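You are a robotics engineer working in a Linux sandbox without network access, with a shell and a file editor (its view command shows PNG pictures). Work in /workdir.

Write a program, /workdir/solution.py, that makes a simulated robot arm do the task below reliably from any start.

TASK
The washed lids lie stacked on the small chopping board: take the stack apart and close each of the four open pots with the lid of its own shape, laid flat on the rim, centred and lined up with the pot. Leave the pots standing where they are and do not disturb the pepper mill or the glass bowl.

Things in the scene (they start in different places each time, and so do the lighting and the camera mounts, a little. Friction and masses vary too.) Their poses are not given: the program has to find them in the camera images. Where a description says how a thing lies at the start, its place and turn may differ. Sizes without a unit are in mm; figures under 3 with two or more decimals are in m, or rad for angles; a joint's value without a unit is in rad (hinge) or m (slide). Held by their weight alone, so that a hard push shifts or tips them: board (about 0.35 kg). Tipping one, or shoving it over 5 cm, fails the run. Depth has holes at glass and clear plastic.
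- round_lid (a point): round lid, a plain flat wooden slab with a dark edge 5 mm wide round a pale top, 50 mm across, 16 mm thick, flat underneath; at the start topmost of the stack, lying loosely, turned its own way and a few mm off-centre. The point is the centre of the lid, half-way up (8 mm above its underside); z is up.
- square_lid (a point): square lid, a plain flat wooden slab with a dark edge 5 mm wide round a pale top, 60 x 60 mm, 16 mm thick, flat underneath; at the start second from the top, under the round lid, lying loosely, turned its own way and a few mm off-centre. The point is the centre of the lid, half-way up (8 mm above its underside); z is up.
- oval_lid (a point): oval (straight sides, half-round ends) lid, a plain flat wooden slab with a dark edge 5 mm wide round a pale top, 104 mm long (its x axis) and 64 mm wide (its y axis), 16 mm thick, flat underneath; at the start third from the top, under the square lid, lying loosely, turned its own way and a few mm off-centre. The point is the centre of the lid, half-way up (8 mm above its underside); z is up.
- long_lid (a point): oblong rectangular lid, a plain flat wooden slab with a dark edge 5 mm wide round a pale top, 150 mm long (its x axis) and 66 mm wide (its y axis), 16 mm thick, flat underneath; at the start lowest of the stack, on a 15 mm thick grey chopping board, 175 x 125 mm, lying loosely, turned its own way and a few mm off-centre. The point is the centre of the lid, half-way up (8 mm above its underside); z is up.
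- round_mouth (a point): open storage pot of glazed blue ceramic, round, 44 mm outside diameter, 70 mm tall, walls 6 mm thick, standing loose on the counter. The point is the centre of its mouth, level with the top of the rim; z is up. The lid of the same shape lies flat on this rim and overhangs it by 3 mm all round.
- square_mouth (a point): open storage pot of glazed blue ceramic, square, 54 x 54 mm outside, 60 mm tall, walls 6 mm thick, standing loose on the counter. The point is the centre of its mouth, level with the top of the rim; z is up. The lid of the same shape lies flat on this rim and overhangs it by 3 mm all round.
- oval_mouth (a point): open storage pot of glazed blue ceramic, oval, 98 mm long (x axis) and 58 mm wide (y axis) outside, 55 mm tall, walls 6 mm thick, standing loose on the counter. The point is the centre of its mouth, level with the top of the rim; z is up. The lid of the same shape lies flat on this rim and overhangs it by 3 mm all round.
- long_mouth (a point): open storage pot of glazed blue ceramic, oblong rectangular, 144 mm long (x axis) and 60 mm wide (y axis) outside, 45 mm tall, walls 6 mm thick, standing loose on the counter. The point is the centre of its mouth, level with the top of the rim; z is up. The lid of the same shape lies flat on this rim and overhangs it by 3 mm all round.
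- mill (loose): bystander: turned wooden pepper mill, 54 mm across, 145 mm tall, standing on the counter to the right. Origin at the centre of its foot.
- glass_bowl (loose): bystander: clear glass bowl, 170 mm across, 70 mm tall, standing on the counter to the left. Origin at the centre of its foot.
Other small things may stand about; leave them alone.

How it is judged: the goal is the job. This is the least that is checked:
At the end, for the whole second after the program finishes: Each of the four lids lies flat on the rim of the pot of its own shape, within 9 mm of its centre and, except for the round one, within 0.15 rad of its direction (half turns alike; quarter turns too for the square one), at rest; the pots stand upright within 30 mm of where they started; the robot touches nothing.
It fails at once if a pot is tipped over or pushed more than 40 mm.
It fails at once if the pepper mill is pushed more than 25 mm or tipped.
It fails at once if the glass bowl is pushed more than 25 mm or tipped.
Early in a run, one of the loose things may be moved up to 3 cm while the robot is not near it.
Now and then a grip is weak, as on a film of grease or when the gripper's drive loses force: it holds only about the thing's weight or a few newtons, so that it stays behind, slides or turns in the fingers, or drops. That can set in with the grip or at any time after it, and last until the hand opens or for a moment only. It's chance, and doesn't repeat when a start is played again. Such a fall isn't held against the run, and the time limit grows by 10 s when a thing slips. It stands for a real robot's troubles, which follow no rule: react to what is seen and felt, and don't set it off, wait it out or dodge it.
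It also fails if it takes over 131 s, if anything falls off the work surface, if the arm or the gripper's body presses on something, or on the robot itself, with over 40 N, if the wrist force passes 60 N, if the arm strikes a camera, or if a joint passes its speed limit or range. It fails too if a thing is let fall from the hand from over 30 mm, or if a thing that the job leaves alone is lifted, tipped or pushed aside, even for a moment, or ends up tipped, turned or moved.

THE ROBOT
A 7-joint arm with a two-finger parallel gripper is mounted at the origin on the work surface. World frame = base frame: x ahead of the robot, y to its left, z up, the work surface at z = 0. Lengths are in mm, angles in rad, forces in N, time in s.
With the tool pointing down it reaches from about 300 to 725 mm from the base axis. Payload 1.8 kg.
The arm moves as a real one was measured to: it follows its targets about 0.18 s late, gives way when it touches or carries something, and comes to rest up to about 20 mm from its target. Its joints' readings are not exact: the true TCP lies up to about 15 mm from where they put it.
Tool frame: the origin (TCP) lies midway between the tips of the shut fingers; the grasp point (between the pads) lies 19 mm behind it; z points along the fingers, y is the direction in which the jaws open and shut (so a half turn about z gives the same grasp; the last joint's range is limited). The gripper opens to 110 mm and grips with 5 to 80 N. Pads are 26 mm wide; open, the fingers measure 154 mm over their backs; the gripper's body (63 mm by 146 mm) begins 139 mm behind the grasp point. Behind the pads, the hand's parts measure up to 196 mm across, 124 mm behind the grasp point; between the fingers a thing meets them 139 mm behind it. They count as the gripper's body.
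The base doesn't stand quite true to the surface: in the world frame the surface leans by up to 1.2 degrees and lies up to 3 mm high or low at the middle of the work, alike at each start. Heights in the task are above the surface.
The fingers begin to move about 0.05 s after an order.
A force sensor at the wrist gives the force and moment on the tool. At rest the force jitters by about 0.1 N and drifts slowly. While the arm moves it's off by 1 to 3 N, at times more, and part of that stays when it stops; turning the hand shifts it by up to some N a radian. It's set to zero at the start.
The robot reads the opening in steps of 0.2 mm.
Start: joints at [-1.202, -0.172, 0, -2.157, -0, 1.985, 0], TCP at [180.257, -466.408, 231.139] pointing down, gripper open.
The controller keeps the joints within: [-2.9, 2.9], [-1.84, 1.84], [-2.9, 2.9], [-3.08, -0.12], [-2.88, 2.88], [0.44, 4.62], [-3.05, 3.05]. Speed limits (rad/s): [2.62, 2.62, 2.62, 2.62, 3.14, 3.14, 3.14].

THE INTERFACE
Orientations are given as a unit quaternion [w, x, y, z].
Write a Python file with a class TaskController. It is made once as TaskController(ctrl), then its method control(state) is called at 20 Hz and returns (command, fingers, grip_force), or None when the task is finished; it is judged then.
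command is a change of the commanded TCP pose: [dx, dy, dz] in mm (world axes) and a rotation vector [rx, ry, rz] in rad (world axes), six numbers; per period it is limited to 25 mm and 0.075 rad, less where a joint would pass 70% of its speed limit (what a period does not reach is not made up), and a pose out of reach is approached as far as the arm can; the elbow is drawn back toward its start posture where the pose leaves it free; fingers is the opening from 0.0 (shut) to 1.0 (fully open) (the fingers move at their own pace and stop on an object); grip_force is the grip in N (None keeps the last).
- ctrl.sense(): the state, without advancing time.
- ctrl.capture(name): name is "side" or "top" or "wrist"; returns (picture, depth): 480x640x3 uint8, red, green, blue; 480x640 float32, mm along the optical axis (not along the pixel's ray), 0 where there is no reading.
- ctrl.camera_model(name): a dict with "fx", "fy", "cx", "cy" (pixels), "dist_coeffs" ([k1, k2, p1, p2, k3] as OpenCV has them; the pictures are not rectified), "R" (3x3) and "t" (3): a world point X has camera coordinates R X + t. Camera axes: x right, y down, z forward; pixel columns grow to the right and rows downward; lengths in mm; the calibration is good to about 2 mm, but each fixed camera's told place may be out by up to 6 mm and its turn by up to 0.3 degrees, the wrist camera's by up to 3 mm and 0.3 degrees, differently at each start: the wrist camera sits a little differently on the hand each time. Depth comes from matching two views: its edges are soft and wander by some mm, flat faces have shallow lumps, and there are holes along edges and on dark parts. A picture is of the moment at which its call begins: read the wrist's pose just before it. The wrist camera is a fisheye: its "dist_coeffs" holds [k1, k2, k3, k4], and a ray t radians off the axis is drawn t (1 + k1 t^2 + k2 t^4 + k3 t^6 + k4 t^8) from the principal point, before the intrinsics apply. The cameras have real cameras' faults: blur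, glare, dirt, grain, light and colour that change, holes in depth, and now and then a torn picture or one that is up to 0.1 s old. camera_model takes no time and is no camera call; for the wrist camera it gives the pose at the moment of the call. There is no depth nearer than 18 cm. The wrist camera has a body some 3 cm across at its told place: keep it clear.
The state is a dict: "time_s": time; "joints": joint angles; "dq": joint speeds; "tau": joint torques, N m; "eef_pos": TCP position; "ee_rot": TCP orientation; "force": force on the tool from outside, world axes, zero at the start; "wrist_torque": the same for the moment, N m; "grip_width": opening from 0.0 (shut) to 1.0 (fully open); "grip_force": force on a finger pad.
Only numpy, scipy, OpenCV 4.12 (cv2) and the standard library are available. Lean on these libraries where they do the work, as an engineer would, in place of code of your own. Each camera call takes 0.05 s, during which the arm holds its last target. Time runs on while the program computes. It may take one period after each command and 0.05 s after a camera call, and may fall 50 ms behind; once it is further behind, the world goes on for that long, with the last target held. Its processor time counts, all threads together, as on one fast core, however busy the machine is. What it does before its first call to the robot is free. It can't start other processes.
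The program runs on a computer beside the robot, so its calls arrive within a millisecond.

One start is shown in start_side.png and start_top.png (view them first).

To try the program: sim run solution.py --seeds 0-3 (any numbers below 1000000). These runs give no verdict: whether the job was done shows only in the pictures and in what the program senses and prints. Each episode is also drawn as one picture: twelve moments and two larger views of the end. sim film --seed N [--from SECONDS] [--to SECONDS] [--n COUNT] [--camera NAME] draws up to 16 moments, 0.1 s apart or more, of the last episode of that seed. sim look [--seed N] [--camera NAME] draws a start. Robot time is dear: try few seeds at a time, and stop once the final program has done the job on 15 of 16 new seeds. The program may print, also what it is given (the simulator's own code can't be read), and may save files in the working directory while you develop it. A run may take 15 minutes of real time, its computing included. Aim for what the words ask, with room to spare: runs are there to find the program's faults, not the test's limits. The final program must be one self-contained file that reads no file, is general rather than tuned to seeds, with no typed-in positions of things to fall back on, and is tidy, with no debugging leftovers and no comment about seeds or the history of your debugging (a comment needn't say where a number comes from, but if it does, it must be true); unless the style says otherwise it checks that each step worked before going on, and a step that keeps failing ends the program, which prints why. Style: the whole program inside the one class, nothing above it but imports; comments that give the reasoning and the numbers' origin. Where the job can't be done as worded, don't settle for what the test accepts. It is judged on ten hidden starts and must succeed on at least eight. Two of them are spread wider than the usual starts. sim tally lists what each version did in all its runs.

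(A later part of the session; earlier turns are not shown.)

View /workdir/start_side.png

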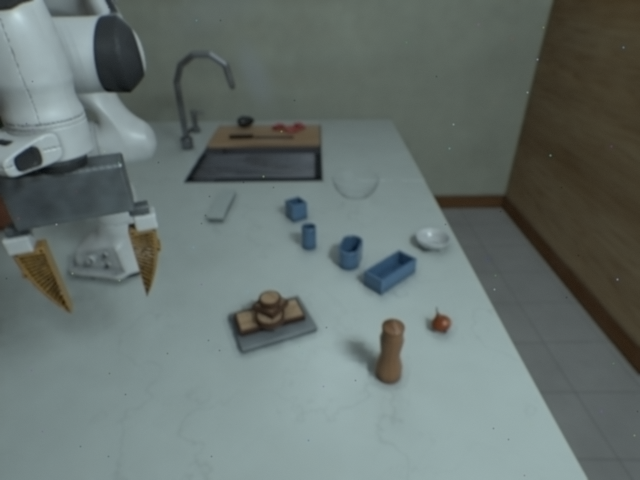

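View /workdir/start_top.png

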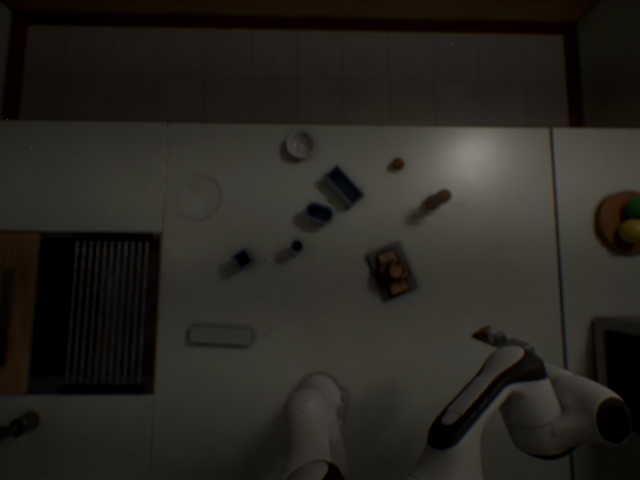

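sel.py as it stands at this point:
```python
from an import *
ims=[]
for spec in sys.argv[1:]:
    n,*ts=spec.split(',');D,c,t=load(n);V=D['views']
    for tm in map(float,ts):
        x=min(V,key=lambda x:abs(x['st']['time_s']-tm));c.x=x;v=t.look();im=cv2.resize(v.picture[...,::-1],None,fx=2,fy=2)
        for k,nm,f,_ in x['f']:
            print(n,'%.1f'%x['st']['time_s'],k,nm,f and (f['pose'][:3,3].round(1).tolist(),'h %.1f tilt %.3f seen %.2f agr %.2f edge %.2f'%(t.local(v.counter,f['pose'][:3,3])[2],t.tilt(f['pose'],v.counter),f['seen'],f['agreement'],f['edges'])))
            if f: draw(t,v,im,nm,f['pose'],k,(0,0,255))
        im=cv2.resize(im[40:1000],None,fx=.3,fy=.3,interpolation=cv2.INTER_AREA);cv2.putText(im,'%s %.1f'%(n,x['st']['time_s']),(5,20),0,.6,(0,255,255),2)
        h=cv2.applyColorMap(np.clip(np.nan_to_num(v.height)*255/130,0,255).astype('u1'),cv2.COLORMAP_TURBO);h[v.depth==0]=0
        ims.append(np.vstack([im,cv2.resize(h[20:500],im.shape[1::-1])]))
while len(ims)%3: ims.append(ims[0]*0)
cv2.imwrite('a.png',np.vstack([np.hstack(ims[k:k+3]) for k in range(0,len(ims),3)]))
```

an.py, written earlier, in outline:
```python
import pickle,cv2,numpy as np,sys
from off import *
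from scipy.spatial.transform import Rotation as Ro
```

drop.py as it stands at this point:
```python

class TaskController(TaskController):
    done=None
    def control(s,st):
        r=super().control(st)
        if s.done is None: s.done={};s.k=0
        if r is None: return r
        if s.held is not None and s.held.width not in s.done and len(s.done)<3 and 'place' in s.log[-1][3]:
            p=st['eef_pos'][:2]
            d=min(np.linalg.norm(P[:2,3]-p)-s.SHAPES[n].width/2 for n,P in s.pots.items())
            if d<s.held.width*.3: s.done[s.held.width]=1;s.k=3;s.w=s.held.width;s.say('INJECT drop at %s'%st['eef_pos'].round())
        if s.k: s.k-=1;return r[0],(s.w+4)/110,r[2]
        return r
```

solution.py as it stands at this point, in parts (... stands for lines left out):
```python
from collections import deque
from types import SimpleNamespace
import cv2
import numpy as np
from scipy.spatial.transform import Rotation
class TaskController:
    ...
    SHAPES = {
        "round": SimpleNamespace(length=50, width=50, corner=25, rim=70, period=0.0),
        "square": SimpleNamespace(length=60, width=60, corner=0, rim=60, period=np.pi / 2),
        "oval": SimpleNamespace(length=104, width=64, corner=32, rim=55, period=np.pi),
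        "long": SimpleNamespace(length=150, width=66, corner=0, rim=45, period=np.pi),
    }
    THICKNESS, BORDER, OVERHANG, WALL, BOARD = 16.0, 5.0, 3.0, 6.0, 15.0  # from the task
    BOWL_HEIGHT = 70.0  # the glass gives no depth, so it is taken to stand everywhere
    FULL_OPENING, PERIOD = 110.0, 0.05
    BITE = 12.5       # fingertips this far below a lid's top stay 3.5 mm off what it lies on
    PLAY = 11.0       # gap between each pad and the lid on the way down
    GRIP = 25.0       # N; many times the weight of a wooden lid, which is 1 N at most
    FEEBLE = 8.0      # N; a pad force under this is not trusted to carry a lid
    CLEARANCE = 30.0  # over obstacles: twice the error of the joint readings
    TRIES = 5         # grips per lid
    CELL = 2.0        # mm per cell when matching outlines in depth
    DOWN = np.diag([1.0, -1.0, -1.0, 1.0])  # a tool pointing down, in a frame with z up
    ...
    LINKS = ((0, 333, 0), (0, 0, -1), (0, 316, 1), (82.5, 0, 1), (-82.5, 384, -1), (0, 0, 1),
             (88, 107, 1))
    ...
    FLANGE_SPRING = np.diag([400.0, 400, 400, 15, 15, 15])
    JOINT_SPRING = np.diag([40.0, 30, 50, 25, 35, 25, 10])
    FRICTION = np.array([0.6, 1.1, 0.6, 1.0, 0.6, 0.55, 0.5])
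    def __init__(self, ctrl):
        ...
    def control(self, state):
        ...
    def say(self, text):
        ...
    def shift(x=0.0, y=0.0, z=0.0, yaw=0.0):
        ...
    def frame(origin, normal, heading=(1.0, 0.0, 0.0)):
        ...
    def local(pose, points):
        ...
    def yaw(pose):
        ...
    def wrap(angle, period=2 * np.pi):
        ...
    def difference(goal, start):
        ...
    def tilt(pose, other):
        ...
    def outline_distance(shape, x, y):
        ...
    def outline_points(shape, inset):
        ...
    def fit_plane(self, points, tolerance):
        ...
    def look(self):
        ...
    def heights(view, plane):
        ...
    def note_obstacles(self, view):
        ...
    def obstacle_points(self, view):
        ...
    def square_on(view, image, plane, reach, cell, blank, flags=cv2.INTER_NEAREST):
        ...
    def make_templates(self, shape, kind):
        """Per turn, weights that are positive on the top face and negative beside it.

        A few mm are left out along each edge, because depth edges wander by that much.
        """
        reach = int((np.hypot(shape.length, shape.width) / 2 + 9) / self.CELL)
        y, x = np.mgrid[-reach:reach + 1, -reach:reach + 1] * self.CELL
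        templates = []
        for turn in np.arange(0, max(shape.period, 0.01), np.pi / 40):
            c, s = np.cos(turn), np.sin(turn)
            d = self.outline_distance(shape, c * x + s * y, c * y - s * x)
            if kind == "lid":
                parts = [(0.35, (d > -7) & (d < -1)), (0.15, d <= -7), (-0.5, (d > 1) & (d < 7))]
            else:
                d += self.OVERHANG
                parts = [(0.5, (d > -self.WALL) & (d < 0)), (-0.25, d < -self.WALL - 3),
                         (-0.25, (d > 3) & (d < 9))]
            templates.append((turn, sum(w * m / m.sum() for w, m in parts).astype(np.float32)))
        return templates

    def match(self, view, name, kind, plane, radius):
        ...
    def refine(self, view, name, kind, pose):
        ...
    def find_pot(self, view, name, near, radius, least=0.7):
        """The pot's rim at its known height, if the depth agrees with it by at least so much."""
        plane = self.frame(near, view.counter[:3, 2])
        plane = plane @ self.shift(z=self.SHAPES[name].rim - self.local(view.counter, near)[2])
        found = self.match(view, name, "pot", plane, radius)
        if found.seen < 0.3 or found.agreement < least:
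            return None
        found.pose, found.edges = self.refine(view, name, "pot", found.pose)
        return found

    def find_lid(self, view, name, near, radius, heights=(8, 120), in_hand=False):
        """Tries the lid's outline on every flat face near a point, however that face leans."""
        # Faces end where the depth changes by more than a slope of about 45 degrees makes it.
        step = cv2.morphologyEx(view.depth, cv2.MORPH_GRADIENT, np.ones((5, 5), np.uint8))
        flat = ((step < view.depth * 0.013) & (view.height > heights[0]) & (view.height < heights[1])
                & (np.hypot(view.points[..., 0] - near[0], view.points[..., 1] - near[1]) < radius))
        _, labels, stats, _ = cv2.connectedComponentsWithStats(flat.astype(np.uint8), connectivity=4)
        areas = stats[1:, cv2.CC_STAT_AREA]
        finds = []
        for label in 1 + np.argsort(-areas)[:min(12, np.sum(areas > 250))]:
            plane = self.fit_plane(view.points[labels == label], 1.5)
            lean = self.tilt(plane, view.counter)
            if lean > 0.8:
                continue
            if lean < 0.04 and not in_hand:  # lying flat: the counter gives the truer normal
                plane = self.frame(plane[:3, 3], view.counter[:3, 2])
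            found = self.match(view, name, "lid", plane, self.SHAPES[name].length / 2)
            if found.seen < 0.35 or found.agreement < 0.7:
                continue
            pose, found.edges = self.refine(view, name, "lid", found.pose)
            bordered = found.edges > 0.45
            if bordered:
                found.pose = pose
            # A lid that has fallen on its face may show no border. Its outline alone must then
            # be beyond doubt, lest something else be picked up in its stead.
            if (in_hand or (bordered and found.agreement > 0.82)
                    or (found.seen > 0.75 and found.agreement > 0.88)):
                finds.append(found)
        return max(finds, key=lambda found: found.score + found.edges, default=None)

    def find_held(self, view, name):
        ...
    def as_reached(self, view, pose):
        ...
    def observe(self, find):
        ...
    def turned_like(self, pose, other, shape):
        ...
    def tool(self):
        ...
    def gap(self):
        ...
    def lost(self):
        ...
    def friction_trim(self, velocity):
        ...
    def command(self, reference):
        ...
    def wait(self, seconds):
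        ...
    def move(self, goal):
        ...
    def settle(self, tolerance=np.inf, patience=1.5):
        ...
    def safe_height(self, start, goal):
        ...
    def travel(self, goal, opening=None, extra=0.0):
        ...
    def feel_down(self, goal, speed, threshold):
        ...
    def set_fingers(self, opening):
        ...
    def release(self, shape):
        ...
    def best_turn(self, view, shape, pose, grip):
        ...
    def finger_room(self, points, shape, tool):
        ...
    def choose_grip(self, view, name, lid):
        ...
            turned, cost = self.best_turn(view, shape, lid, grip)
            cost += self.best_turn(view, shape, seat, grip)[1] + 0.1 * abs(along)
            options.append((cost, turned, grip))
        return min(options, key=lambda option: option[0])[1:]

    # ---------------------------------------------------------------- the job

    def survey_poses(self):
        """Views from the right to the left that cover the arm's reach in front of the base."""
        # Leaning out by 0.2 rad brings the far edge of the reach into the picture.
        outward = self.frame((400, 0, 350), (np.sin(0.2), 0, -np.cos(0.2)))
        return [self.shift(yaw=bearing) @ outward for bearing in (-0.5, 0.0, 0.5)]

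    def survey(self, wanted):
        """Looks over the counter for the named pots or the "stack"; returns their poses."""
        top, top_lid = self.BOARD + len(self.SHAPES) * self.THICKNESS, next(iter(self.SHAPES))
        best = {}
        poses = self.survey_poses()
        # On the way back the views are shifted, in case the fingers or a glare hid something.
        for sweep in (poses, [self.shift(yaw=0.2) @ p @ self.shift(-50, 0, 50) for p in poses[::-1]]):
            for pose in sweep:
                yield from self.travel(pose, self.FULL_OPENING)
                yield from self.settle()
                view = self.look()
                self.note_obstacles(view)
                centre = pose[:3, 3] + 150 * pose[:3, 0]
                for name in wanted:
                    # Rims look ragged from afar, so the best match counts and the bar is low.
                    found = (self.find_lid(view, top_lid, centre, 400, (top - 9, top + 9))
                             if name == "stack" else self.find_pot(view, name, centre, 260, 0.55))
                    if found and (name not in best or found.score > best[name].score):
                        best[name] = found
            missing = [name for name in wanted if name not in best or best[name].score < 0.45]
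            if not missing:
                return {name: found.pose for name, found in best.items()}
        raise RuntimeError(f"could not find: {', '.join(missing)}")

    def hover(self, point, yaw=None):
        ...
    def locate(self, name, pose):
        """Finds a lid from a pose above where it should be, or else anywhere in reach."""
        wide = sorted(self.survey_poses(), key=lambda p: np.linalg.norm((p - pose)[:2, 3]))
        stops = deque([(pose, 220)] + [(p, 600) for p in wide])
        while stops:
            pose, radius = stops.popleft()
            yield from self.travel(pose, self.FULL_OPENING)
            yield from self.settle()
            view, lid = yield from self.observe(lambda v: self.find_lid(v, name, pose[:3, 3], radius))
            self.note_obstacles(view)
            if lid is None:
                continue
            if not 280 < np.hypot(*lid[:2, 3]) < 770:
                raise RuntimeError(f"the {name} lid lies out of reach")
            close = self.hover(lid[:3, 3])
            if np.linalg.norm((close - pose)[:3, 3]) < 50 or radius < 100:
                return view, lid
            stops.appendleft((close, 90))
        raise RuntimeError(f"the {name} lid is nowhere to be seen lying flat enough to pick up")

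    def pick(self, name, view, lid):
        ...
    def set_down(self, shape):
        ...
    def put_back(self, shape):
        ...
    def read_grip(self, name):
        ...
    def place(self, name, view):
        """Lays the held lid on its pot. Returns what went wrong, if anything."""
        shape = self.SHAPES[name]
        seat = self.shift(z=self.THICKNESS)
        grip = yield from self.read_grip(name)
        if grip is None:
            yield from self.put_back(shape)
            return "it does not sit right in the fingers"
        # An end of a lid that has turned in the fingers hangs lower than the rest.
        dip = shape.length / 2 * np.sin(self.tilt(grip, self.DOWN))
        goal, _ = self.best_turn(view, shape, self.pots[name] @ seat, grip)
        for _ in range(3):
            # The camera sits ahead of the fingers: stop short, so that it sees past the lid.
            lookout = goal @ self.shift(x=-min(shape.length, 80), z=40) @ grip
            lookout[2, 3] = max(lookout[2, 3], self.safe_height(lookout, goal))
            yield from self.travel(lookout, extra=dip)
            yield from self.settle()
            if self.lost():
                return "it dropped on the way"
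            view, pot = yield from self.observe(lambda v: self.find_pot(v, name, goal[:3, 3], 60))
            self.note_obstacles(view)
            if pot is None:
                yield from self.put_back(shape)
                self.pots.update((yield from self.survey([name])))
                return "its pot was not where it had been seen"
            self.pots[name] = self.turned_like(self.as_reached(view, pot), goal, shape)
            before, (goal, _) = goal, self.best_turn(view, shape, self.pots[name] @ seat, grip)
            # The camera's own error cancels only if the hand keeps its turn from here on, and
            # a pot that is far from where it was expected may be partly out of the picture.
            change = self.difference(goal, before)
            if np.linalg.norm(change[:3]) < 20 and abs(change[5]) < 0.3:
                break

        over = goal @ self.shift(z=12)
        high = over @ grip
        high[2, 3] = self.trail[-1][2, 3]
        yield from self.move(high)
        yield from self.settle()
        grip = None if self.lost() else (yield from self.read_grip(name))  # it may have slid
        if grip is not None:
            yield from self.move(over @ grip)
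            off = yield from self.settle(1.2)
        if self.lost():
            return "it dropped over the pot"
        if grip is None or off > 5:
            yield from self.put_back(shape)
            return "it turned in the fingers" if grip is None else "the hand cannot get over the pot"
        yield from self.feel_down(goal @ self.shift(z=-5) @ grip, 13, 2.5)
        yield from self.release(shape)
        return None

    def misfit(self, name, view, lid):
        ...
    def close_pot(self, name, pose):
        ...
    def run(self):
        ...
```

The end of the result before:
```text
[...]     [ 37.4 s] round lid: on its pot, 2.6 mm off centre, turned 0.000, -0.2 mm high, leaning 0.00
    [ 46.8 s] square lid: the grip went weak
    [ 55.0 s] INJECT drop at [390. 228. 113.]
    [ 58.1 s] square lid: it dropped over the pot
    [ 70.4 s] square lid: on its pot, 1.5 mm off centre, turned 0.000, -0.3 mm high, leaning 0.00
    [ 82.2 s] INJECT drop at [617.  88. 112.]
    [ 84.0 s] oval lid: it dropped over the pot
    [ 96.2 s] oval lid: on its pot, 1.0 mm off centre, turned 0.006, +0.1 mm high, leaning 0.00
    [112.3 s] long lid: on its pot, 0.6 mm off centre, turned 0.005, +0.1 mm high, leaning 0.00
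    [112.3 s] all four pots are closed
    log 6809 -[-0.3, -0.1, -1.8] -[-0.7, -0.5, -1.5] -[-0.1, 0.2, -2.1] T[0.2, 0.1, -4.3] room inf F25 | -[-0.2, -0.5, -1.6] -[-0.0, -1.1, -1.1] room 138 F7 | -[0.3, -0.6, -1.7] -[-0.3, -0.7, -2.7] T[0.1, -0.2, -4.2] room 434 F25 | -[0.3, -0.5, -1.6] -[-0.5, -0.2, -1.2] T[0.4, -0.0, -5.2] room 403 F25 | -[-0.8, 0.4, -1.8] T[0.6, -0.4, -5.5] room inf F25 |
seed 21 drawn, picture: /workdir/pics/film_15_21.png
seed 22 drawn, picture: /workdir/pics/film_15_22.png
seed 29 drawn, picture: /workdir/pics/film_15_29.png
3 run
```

```bash
cd /workdir; python3 sel.py 1247,17,19.5,21.5 1604,18.2,47.8,51; cp a.png b.png; python3 sel.py 6809,15.9,25.1,58,83.9,37.3,46.8; python3 an.py 6809 t 12.5 15 | cut -c1-120|awk 'NR%2'
```

View /workdir/b.png

View /workdir/a.png

```text
1247 17.1 lid round None
1247 19.5 lid round None
1247 21.5 lid round None
1604 18.2 lid round ([464.6, -262.6, 22.1], 'h 15.9 tilt 0.000 seen 0.99 agr 0.98 edge 0.08')
1604 47.8 lid square None
1604 50.5 lid square None
6809 15.9 lid round ([394.2, -355.0, 25.0], 'h 16.1 tilt 0.000 seen 0.89 agr 0.93 edge 0.76')
6809 25.1 lid round ([361.7, -369.1, 24.8], 'h 15.9 tilt 0.001 seen 1.00 agr 0.98 edge 0.06')
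6809 58.0 lid square ([354.7, 200.3, 19.8], 'h 15.8 tilt 0.000 seen 1.00 agr 0.97 edge 0.21')
6809 84.0 lid oval ([638.5, 81.0, 76.5], 'h 71.0 tilt 0.000 seen 0.81 agr 0.95 edge 0.77')
6809 37.3 lid round ([433.5, -327.4, 94.5], 'h 85.7 tilt 0.000 seen 0.81 agr 0.99 edge 0.06')
6809 46.8 lid square ([450.6, -116.4, 69.7], 'h 63.0 tilt 0.000 seen 0.98 agr 0.97 edge 0.76')
12.52 [ 448.6 -110.2   99.5] [  0.2  -0.3 -21.2] [-2.  3. -2.] [-0.8  0.9 -0.3] 46.3 25.0 close_pot/pick/move
12.62 [ 448.6 -110.2  103. ] [  0.9  -0.3 -19.5] [-3.  3. -2.] [-0.5 -0.  -0.7] 46.3 25.0 close_pot/pick/move
12.72 [ 448.6 -110.2  103. ] [  1.5  -0.5 -13.8] [-3.  1. -2.] [-0.5  0.2 -0.4] 46.3 25.0 close_pot/pick/wait
12.82 [ 448.6 -110.2  103. ] [ 1.5 -0.5 -9.4] [-2. -2. -2.] [ 0.3 -0.5 -0.5] 46.3 25.0 close_pot/place/read_grip/observe
13.02 [ 448.6 -110.2  106.1] [-0.7 -0.2 -5.2] [-0. -2. -2.] [-1.2 -0.5  0.3] 46.3 25.0 close_pot/place/travel/move
13.12 [ 448.6 -110.2  113.1] [ -1.   -0.1 -10.2] [-0. -2. -2.] [-0.9  0.1 -0.6] 46.3 25.0 close_pot/place/travel/move
13.22 [ 448.6 -110.2  118.7] [ -0.8   0.1 -12.5] [-0.  0. -1.] [-0.9 -0.5 -0.6] 46.3 25.0 close_pot/place/travel/move
13.32 [ 448.4 -110.8  119.6] [ 0.5  0.7 -9.5] [-1.  0. -1.] [-0.7 -0.1  0.2] 46.3 25.0 close_pot/place/travel/move
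13.42 [ 447.2 -115.8  119.8] [ 2.7  5.4 -7.6] [-1. -2. -0.] [-0.1  0.7  0.1] 46.3 25.0 close_pot/place/travel/move
13.52 [ 444.8 -125.6  120.1] [ 4.1 12.3 -7.5] [-1. -2.  9.] [-0.8  0.6 -0.8] 46.3 25.0 close_pot/place/travel/move
13.62 [ 441.3 -139.8  120.7] [ 4.6 20.1 -6.2] [-0.  1. 12.] [-0.8  0.8 -0.7] 46.3 25.0 close_pot/place/travel/move
13.72 [ 437.  -157.9  121.4] [ 6.9 29.5 -3.9] [ 1.  0. 11.] [-0.9 -0.1  0.3] 46.3 25.0 close_pot/place/travel/move
13.82 [ 431.8 -178.9  122.2] [10.2 39.3 -2.5] [ 3. -3. 10.] [-0.4  0.6  0.5] 46.3 25.0 close_pot/place/travel/move
13.92 [ 426.1 -202.3  123. ] [12.5 47.9 -2.1] [ 5. -5.  8.] [ 0.4  1.  -0.4] 46.3 25.0 close_pot/place/travel/move
14.02 [ 420.1 -226.8  124. ] [13.7 54.1 -2.2] [ 8. -7.  7.] [0.6 2.  0.1] 46.3 25.0 close_pot/place/travel/move
14.12 [ 414.1 -251.6  124.9] [14.1 57.6 -2.4] [11. -8.  4.] [ 0.1  0.6 -0.9] 46.3 25.0 close_pot/place/travel/move
14.22 [ 408.2 -275.7  125.8] [13.8 58.3 -2.5] [ 12. -10.   2.] [-0.5 -0.2 -0.3] 46.3 25.0 close_pot/place/travel/move
14.32 [ 402.8 -298.   126.7] [13.  56.5 -2.3] [ 13. -10.   0.] [0.3 0.7 0.2] 46.3 25.0 close_pot/place/travel/move
14.42 [ 398.  -317.7  127.4] [11.6 52.3 -2. ] [ 12. -10.  -1.] [-1.1  0.8 -0.7] 46.3 25.0 close_pot/place/travel/move
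14.52 [ 394.  -333.9  128.1] [ 9.6 46.  -1.6] [10. -8. -1.] [-1.4 -0.3 -1.1] 46.3 25.0 close_pot/place/travel/move
14.62 [ 391.1 -345.9  128.5] [ 7.  37.8 -1.4] [ 7. -5. -1.] [-0.8  0.5 -1.2] 46.3 25.0 close_pot/place/travel/move
14.72 [ 389.3 -353.4  128.8] [ 4.3 27.9 -1.2] [ 5. -1. -1.] [-1.1 -0.7  0.6] 46.3 25.0 close_pot/place/travel/move
14.82 [ 388.6 -355.9  128.9] [ 1.9 16.9 -1.1] [ 2.  2. -1.] [-0.1 -1.2  0.7] 46.3 25.0 close_pot/place/travel/move
14.92 [ 388.6 -355.9  128.9] [ 0.6  7.9 -1.2] [ 1.  4. -0.] [-1.9 -1.  -0.7] 47.8 3.1 close_pot/place/settle
```

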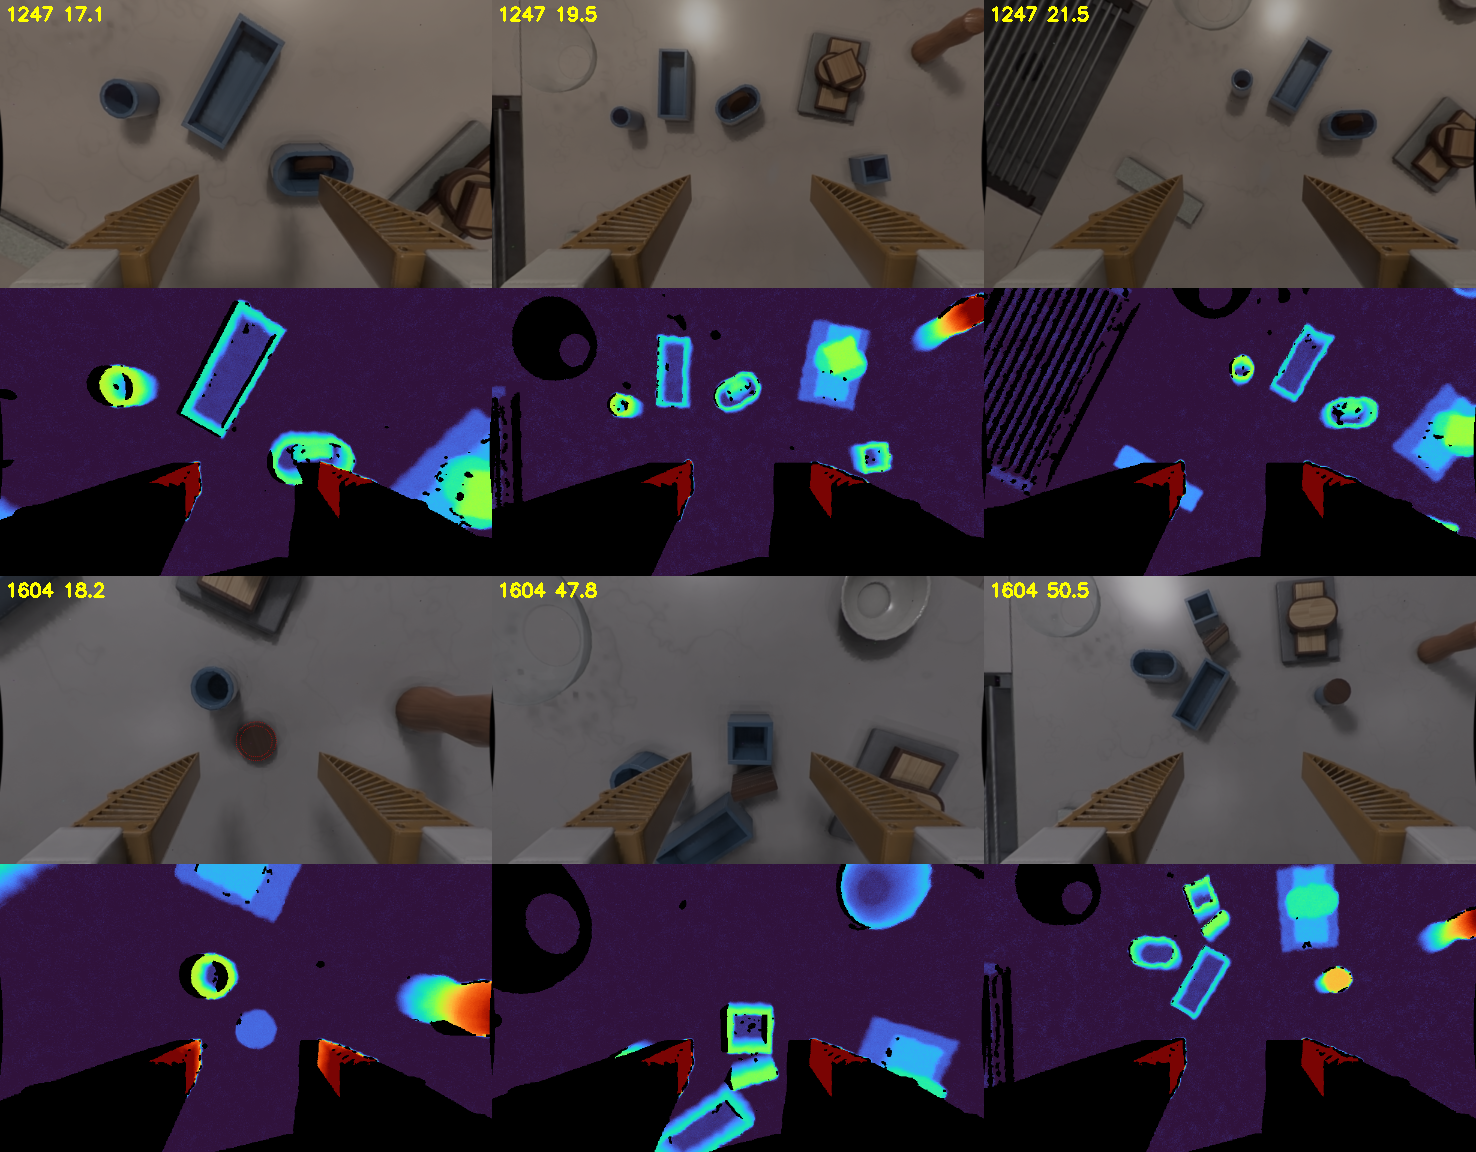

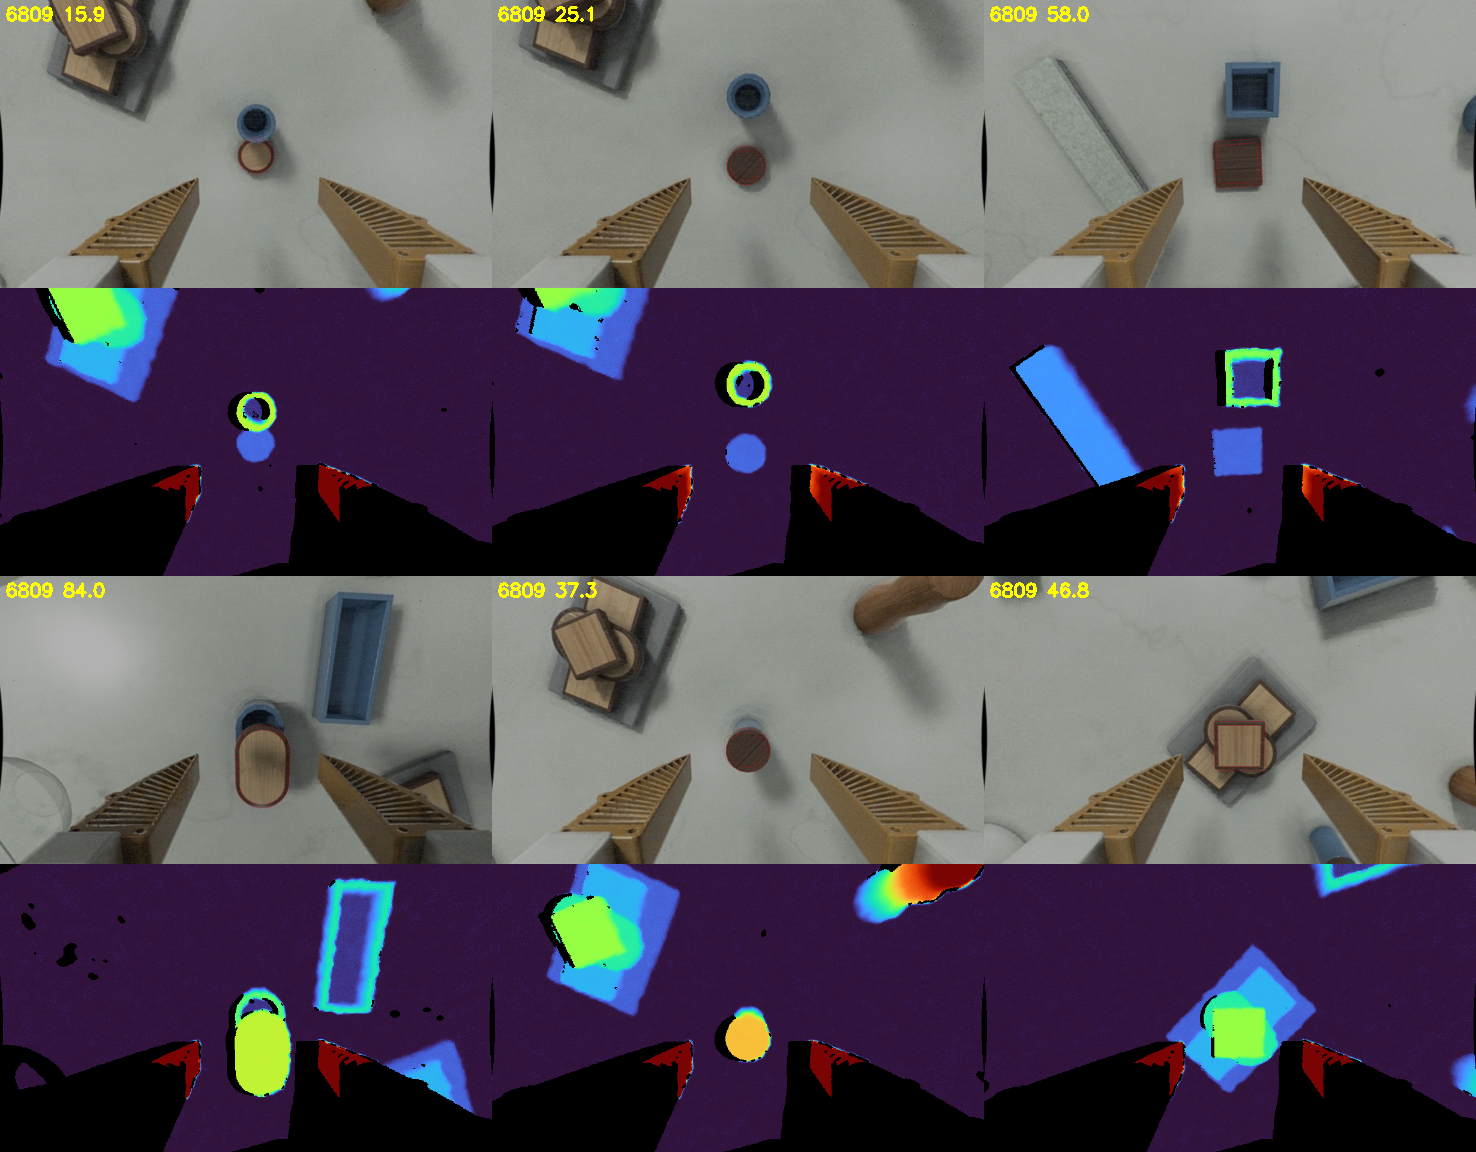

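```bash
cd /workdir; python3 - <<'E'
s=open('solution.py').read()
def rep(a,b):
    global s
    assert s.count(a)==1,a;s=s.replace(a,b)
rep('''        for _ in range(3):
            # The camera sits ahead of the fingers: stop short, so that it sees past the lid.
            lookout = goal @ self.shift(x=-min(shape.length, 80), z=40) @ grip
''','''        # The camera sits ahead of the fingers: stop short of the pot, so that it sees past the
        # lid, but keep the pot's far end within the 160 mm that it sees ahead of the TCP.
        short = min(shape.length + 10, 160 - shape.length / 2)
        for _ in range(3):
            lookout = goal @ self.shift(x=-short, z=40) @ grip
''')
rep('''                self.pots.update((yield from self.survey([name])))
''','''                back = self.trail[-1][:3, 3]
                self.pots.update((yield from self.survey([name])))
                yield from self.travel(self.hover(back))
''')
rep('''    def survey_poses(self):
        """Views from the right to the left that cover the arm's reach in front of the base."""
        # Leaning out by 0.2 rad brings the far edge of the reach into the picture.
        outward = self.frame((400, 0, 350), (np.sin(0.2), 0, -np.cos(0.2)))
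        return [self.shift(yaw=bearing) @ outward for bearing in (-0.5, 0.0, 0.5)]
''','''    def sweeps(self):
        """Two rows of views that each cover the arm's reach in front of the base.

        The second lies between the views of the first, for what the fingers or a glare hid.
        """
        # Leaning out by 0.2 rad brings the far edge of the reach into the picture.
        outward = np.sin(0.2), 0, -np.cos(0.2)
        return [[self.shift(yaw=bearing) @ self.frame(place, outward) for bearing in bearings]
                for place, bearings in (((400, 0, 350), (-0.5, 0.0, 0.5)),
                                        ((380, 0, 300), (0.75, 0.25, -0.25, -0.75)))]
''')
rep('''        poses = self.survey_poses()
        # On the way back the views are shifted, in case the fingers or a glare hid something.
        for sweep in (poses, [self.shift(yaw=0.2) @ p @ self.shift(-50, 0, 50) for p in poses[::-1]]):
''','''        for sweep in self.sweeps():
''')
rep('''        wide = sorted(self.survey_poses(), key=lambda p: np.linalg.norm((p - pose)[:2, 3]))
''','''        wide = [p for sweep in self.sweeps()
                for p in sorted(sweep, key=lambda p: np.linalg.norm((p - pose)[:2, 3]))]
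''')
open('solution.py','w').write(s)
E
cat > sv.py <<'E'
from an import *
for f in sorted(glob.glob('d/r*.pk')):
    n=f[3:7]
    if n in('1972','5234'):continue
    D,c,t=load(n);R={k:[] for k in t.SHAPES}
    for x in D['views'][:3]:
        c.x=x;v=t.look();ce=v.tool[:3,3]+150*v.tool[:3,0]
        for k in R:
            g=t.find_pot(v,k,ce,260,0)
            if g:R[k].append(g)
    o=n
    for k,L in R.items():
        b=max(L,key=lambda g:g.score);F=[g for g in L if np.linalg.norm((g.pose-b.pose)[:2,3])>40]
        o+=' | %s %.2f/%.2f/e%.2f'%(k[0],b.score,b.agreement,b.edges)
        if F:g=max(F,key=lambda g:g.score);o+=' (%.2f/%.2f/e%.2f)'%(g.score,g.agreement,g.edges)
    A=[(f[0],f[3][1].get('in_hand',0),f[2]['agreement'],f[2]['seen']) for x in D['views'][3:] for f in x['f'] if f[2]]
    print(o,'  min close pot/lid/held',[np.min([a[2:] for a in A if a[:2]==k] or [[9,9]],0).round(2).tolist() for k in (('pot',0),('lid',0),('lid',1))],sum(f[2] is None for x in D['views'][3:] for f in x['f']))
E
python3 sv.py
```

```text
0232 | r 0.72/0.76/e0.63 (0.12/0.26/e0.17) | s 0.85/0.89/e0.60 (0.47/0.48/e0.44) | o 0.84/0.84/e0.55 (0.27/0.28/e0.40) | l 0.89/0.90/e0.51 (0.25/0.36/e0.29)   min close pot/lid/held [[0.8399999737739563, 0.49000000953674316], [0.949999988079071, 0.7799999713897705], [0.8899999856948853, 0.6200000047683716]] 0
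0234 | r 0.89/0.91/e0.60 (0.33/0.33/e0.14) | s 0.80/0.84/e0.58 (0.38/0.41/e0.29) | o 0.81/0.84/e0.53 (0.41/0.42/e0.28) | l 0.74/0.76/e0.52 (0.25/0.25/e0.24)   min close pot/lid/held [[0.8899999856948853, 0.5], [0.9100000262260437, 0.8100000023841858], [0.8799999952316284, 0.6399999856948853]] 0
1247 | r 0.71/0.77/e0.61 (0.31/0.31/e0.39) | s 0.72/0.74/e0.57 (0.17/0.25/e0.05) | o 0.76/0.81/e0.60 (0.36/0.38/e0.47) | l 0.83/0.84/e0.51 (0.23/0.25/e0.22)   min close pot/lid/held [[9, 9], [0.9700000286102295, 0.9300000071525574], [0.8799999952316284, 0.7099999785423279]] 16
1266 | r 0.55/0.62/e0.61 | s 0.80/0.82/e0.62 (0.50/0.50/e0.52) | o 0.81/0.82/e0.51 (0.41/0.43/e0.28) | l 0.78/0.78/e0.59 (0.33/0.34/e0.26)   min close pot/lid/held [[0.8500000238418579, 0.5199999809265137], [0.9300000071525574, 0.8100000023841858], [0.8600000143051147, 0.6299999952316284]] 0
1604 | r 0.68/0.73/e0.63 (0.15/0.24/e0.16) | s 0.84/0.84/e0.59 (0.49/0.50/e0.46) | o 0.79/0.82/e0.57 (0.31/0.32/e0.42) | l 0.81/0.81/e0.53 (0.21/0.25/e0.32)   min close pot/lid/held [[0.8700000047683716, 0.7699999809265137], [0.949999988079071, 0.8100000023841858], [0.8500000238418579, 0.6600000262260437]] 16
2342 | r 0.71/0.80/e0.55 (0.26/0.26/e0.36) | s 0.77/0.83/e0.54 (0.47/0.47/e0.51) | o 0.74/0.78/e0.50 (0.41/0.43/e0.20) | l 0.86/0.86/e0.44 (0.21/0.28/e0.08)   min close pot/lid/held [[0.8299999833106995, 0.46000000834465027], [0.9300000071525574, 0.7900000214576721], [0.8600000143051147, 0.6299999952316284]] 0
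2527 | r 0.70/0.79/e0.62 (0.31/0.33/e0.38) | s 0.84/0.85/e0.58 (0.48/0.50/e0.47) | o 0.67/0.71/e0.61 (0.39/0.41/e0.24) | l 0.82/0.83/e0.56 (0.21/0.38/e0.16)   min close pot/lid/held [[0.8199999928474426, 0.4099999964237213], [0.9100000262260437, 0.7799999713897705], [0.8600000143051147, 0.6000000238418579]] 0
3914 | r 0.65/0.72/e0.60 (0.27/0.27/e0.39) | s 0.83/0.84/e0.55 (0.25/0.26/e0.31) | o 0.86/0.86/e0.56 (0.41/0.42/e0.21) | l 0.74/0.74/e0.56 (0.36/0.37/e0.23)   min close pot/lid/held [[0.8600000143051147, 0.49000000953674316], [0.9599999785423279, 0.8100000023841858], [0.8799999952316284, 0.6100000143051147]] 0
5134 | r 0.71/0.71/e0.58 (0.29/0.29/e0.34) | s 0.84/0.87/e0.56 (0.31/0.33/e0.31) | o 0.77/0.81/e0.56 (0.39/0.41/e0.22) | l 0.83/0.85/e0.49 (0.22/0.22/e0.21)   min close pot/lid/held [[0.8500000238418579, 0.38999998569488525], [0.9399999976158142, 0.7900000214576721], [0.8899999856948853, 0.5899999737739563]] 0
6809 | r 0.62/0.65/e0.59 (0.29/0.29/e0.43) | s 0.82/0.84/e0.61 (0.56/0.56/e0.53) | o 0.83/0.85/e0.60 (0.33/0.33/e0.46) | l 0.87/0.88/e0.58 (0.34/0.34/e0.29)   min close pot/lid/held [[0.8500000238418579, 0.49000000953674316], [0.9300000071525574, 0.7099999785423279], [0.7099999785423279, 0.6000000238418579]] 0
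9332 | r 0.71/0.72/e0.63 (0.18/0.27/e0.27) | s 0.82/0.83/e0.55 (0.39/0.39/e0.45) | o 0.77/0.88/e0.46 (0.39/0.40/e0.21) | l 0.89/0.90/e0.53 (0.25/0.25/e0.21)   min close pot/lid/held [[0.9100000262260437, 0.4300000071525574], [0.9100000262260437, 0.8100000023841858], [0.8299999833106995, 0.6299999952316284]] 0
```

```bash
cd /workdir; python3 an.py 6809 v | awk '{for(i=1;i<=NF;i++) if($i=="agr" && $(i+1)<0.86) print}' | cut -c1-120; cp solution.py keep.py; sed -i 's/(-0.25, d < -self.WALL - 3)/(-0.25, d < -2 * self.WALL)/' solution.py; python3 sv.py | cut -c1-170
```

```text
0 2.1 pot round ([433.2, -332.1, 82.7], 'yaw -0.000 h 70.0 tilt 0.000 seen 0.94 agr 0.67 edge 0.59')
0 2.1 pot square ([442.7, -117.8, 65.6], 'yaw 0.864 h 60.0 tilt 0.000 seen 1.00 agr 0.57 edge 0.54')
1 4.4 pot square ([409.3, 254.9, 59.2], 'yaw 1.012 h 60.0 tilt 0.000 seen 0.91 agr 0.82 edge 0.58')
1 4.4 pot oval ([659.9, 68.3, 62.3], 'yaw 2.785 h 55.0 tilt 0.000 seen 0.97 agr 0.85 edge 0.60')
1 4.4 pot long ([711.3, -66.9, 56.8], 'yaw 2.724 h 45.0 tilt 0.000 seen 0.69 agr 0.83 edge 0.49')
2 6.4 pot square ([415.5, 259.2, 65.3], 'yaw 1.021 h 60.0 tilt 0.001 seen 0.98 agr 0.83 edge 0.61')
2 6.4 pot oval ([666.6, 73.0, 68.7], 'yaw 2.784 h 55.0 tilt 0.001 seen 1.00 agr 0.73 edge 0.56')
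13 20.5 lid round ([398.9, -354.1, 44.9], 'yaw 0.000 h 36.1 tilt 0.006 seen 0.74 agr 0.71 edge 0.78')
14 20.6 lid round ([398.0, -354.0, 49.2], 'yaw 0.000 h 40.5 tilt 0.008 seen 0.73 agr 0.74 edge 0.78')
16 22.0 pot round ([435.6, -328.4, 78.2], 'yaw -0.000 h 70.0 tilt 0.000 seen 0.85 agr 0.85 edge 0.62')
52 64.6 pot square ([412.2, 267.7, 64.1], 'yaw 1.021 h 60.0 tilt 0.000 seen 0.90 agr 0.85 edge 0.65')
0232 | r 0.73/0.76/e0.63 (0.15/0.33/e0.16) | s 0.86/0.89/e0.60 (0.48/0.50/e0.44) | o 0.84/0.84/e0.55 (0.29/0.30/e0.40) | l 0.90/0.91/e0.51 (0.27/0.38/e0.30)   min close p
0234 | r 0.90/0.92/e0.60 (0.36/0.36/e0.11) | s 0.79/0.84/e0.58 (0.39/0.41/e0.29) | o 0.81/0.84/e0.53 (0.42/0.43/e0.28) | l 0.75/0.76/e0.52 (0.26/0.27/e0.24)   min close p
1247 | r 0.71/0.78/e0.61 (0.33/0.33/e0.39) | s 0.73/0.75/e0.57 (0.18/0.42/e0.20) | o 0.76/0.81/e0.60 (0.38/0.39/e0.47) | l 0.83/0.84/e0.51 (0.24/0.25/e0.22)   min close p
1266 | r 0.57/0.93/e0.62 | s 0.80/0.82/e0.62 (0.51/0.51/e0.52) | o 0.81/0.83/e0.51 (0.42/0.44/e0.28) | l 0.78/0.79/e0.59 (0.36/0.36/e0.26)   min close pot/lid/held [[0.85
1604 | r 0.66/0.72/e0.63 (0.17/0.26/e0.14) | s 0.84/0.85/e0.59 (0.50/0.51/e0.43) | o 0.79/0.82/e0.57 (0.33/0.34/e0.42) | l 0.81/0.81/e0.53 (0.22/0.25/e0.32)   min close p
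2342 | r 0.75/0.81/e0.55 (0.29/0.29/e0.36) | s 0.78/0.83/e0.54 (0.49/0.49/e0.51) | o 0.74/0.79/e0.50 (0.43/0.44/e0.20) | l 0.86/0.86/e0.44 (0.22/0.30/e0.05)   min close p
2527 | r 0.71/0.84/e0.62 (0.35/0.38/e0.38) | s 0.85/0.86/e0.58 (0.52/0.55/e0.47) | o 0.68/0.71/e0.61 (0.41/0.43/e0.24) | l 0.83/0.84/e0.56 (0.21/0.39/e0.16)   min close p
3914 | r 0.67/0.72/e0.60 (0.29/0.29/e0.39) | s 0.84/0.84/e0.55 (0.26/0.27/e0.31) | o 0.87/0.87/e0.56 (0.42/0.43/e0.21) | l 0.74/0.74/e0.56 (0.38/0.39/e0.23)   min close p
5134 | r 0.71/0.71/e0.58 (0.31/0.31/e0.34) | s 0.86/0.88/e0.55 (0.32/0.33/e0.31) | o 0.77/0.81/e0.56 (0.41/0.43/e0.22) | l 0.84/0.87/e0.49 (0.24/0.24/e0.21)   min close p
6809 | r 0.62/0.67/e0.59 (0.29/0.29/e0.43) | s 0.82/0.84/e0.61 (0.58/0.58/e0.53) | o 0.84/0.87/e0.60 (0.33/0.33/e0.46) | l 0.89/0.90/e0.58 (0.35/0.35/e0.29)   min close p
9332 | r 0.72/0.73/e0.63 (0.24/0.35/e0.27) | s 0.83/0.83/e0.55 (0.41/0.41/e0.45) | o 0.78/0.80/e0.56 (0.41/0.41/e0.23) | l 0.89/0.90/e0.53 (0.26/0.26/e0.21)   min close p
```

```bash
cd /workdir; cp keep.py solution.py; python3 - <<'E'
s=open('solution.py').read()
def rep(a,b):
    global s
    assert s.count(a)==1,a;s=s.replace(a,b)
rep("found.seen < 0.3 or found.agreement < least","found.seen < 0.25 or found.agreement < least")
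rep("found.seen < 0.35 or found.agreement < 0.7","found.seen < 0.35 or found.agreement < 0.6")
rep("centre, 260, 0.55)","centre, 260, 0.5)")
open('solution.py','w').write(s)
E
cat > drop.py <<'E'

class TaskController(TaskController):
    done=None;a=b=0
    def read_grip(s,n):
        g=yield from super().read_grip(n)
        if n=='round' and s.mode==0:
            s.a+=1
            if s.a==2: s.say('INJECT bad grip');return None
        return g
    def find_pot(s,v,n,near,r,*a):
        if n=='square' and r==60 and s.mode==1 and s.b<4: s.b+=1;return None
        return super().find_pot(v,n,near,r,*a)
    def control(s,st):
        if s.done is None: s.done={};s.k=0;s.mode=int(open('/workdir/mode').read())
        r=super().control(st)
        if r is None: return r
        if s.held is not None and s.held.width not in s.done and 'place' in s.log[-1][3]:
            p=st['eef_pos'][:2];w=s.held.width;go=False
            if w==66: go='settle' in s.log[-1][3] if s.mode==0 else np.linalg.norm(p-s.gripped_at[:2,3])>60
            if w==64 and s.mode==0: go=np.linalg.norm(p-s.gripped_at[:2,3])>55
            if go: s.done[w]=1;s.k=3;s.w=w;s.say('INJECT drop at %s'%st['eef_pos'].round())
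        if s.k: s.k-=1;return r[0],(s.w+4)/110,r[2]
        return r
E
cat solution.py hook.py drop.py > devdrop.py; echo 0 >mode; sim run devdrop.py --seeds 11;  echo 1 >mode; sim run devdrop.py --seeds 16
```

```text
seed 11: ran (106.69 s, 3.14 s of it while the program computed)
  peaks (forces smoothed over 0.04 s; joint_speed as a share of its limit): {'wrist_N': 3.26, 'joint_speed': 0.39}
  printed:
    [ 16.2 s] INJECT bad grip
    [ 22.4 s] round lid: it turned in the fingers
    [ 35.1 s] round lid: on its pot, 0.9 mm off centre, turned 0.000, +0.4 mm high, leaning 0.00
    [ 50.1 s] square lid: on its pot, 1.1 mm off centre, turned 0.012, +0.4 mm high, leaning 0.00
    [ 59.6 s] INJECT drop at [485.  77. 119.]
    [ 61.1 s] oval lid: it dropped on the way
    [ 75.0 s] oval lid: on its pot, 1.1 mm off centre, turned 0.007, +0.4 mm high, leaning 0.00
    [ 86.5 s] INJECT drop at [ 373. -182.  112.]
    [ 90.0 s] long lid: it dropped on the way
    [102.6 s] long lid: on its pot, 1.7 mm off centre, turned 0.004, +0.4 mm high, leaning 0.00
    [105.2 s] round lid: on its pot, 1.2 mm off centre, turned 0.000, +0.5 mm high, leaning 0.00
    [105.2 s] all four pots are closed
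    log 9986 -[-0.3, -0.2, -1.8] -[-0.5, -0.3, -2.2] room 529 F25 | -[-0.2, -0.4, -1.9] T[0.9, 0.4, -5.4] room 301 F25 | -[-0.3, -0.1, -1.5] T[0.8, -0.2, -5.8] room 271 F25 | -[0.6, -0.9, -1.8] -[-0.9, 0.1, -1.7] T[0.4, 0.4, -5.5] room 66 F25 | -[-1.0, 0.5, -1.5] -[-0.8, 0.4, -2.7] T[0.6, 0.0, -6.1] room 78 F25 |
seed 11 drawn, picture: /workdir/pics/film_16_11.png
1 run
seed 16: ran (111.54 s, 3.19 s of it while the program computed)
  peaks (forces smoothed over 0.04 s; joint_speed as a share of its limit): {'wrist_N': 4.51, 'joint_speed': 0.45}
  printed:
    [ 23.9 s] round lid: on its pot, 1.6 mm off centre, turned 0.000, +0.4 mm high, leaning 0.00
    [ 49.3 s] square lid: its pot was not where it had been seen
    [ 61.9 s] square lid: on its pot, 0.8 mm off centre, turned 0.000, +0.3 mm high, leaning 0.00
    [ 79.1 s] oval lid: on its pot, 1.5 mm off centre, turned 0.007, +0.3 mm high, leaning 0.00
    [ 89.5 s] INJECT drop at [625. 125. 116.]
    [ 93.4 s] long lid: it dropped on the way
    [108.4 s] long lid: on its pot, 1.6 mm off centre, turned 0.004, +0.3 mm high, leaning 0.00
    [110.1 s] square lid: on its pot, 0.7 mm off centre, turned 0.000, +0.4 mm high, leaning 0.00
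    [110.1 s] all four pots are closed
    log 2588 -[-0.8, -0.3, -1.4] T[0.1, 0.5, -5.2] room inf F25 | -[-0.5, -0.6, -1.3] -[-0.4, 1.1, -2.2] room 447 F25 | -[-0.4, -0.5, -1.5] T[0.7, -1.0, -5.7] room 224 F25 | -[0.1, 0.3, -1.7] T[-0.0, -0.5, -5.5] room 368 F25 | -[-0.5, -0.7, -1.2] -[-0.7, 0.3, -2.1] T[0.7, 0.0, -5.2] room 88 F25 |
seed 16 drawn, picture: /workdir/pics/film_17_16.png
1 run
```

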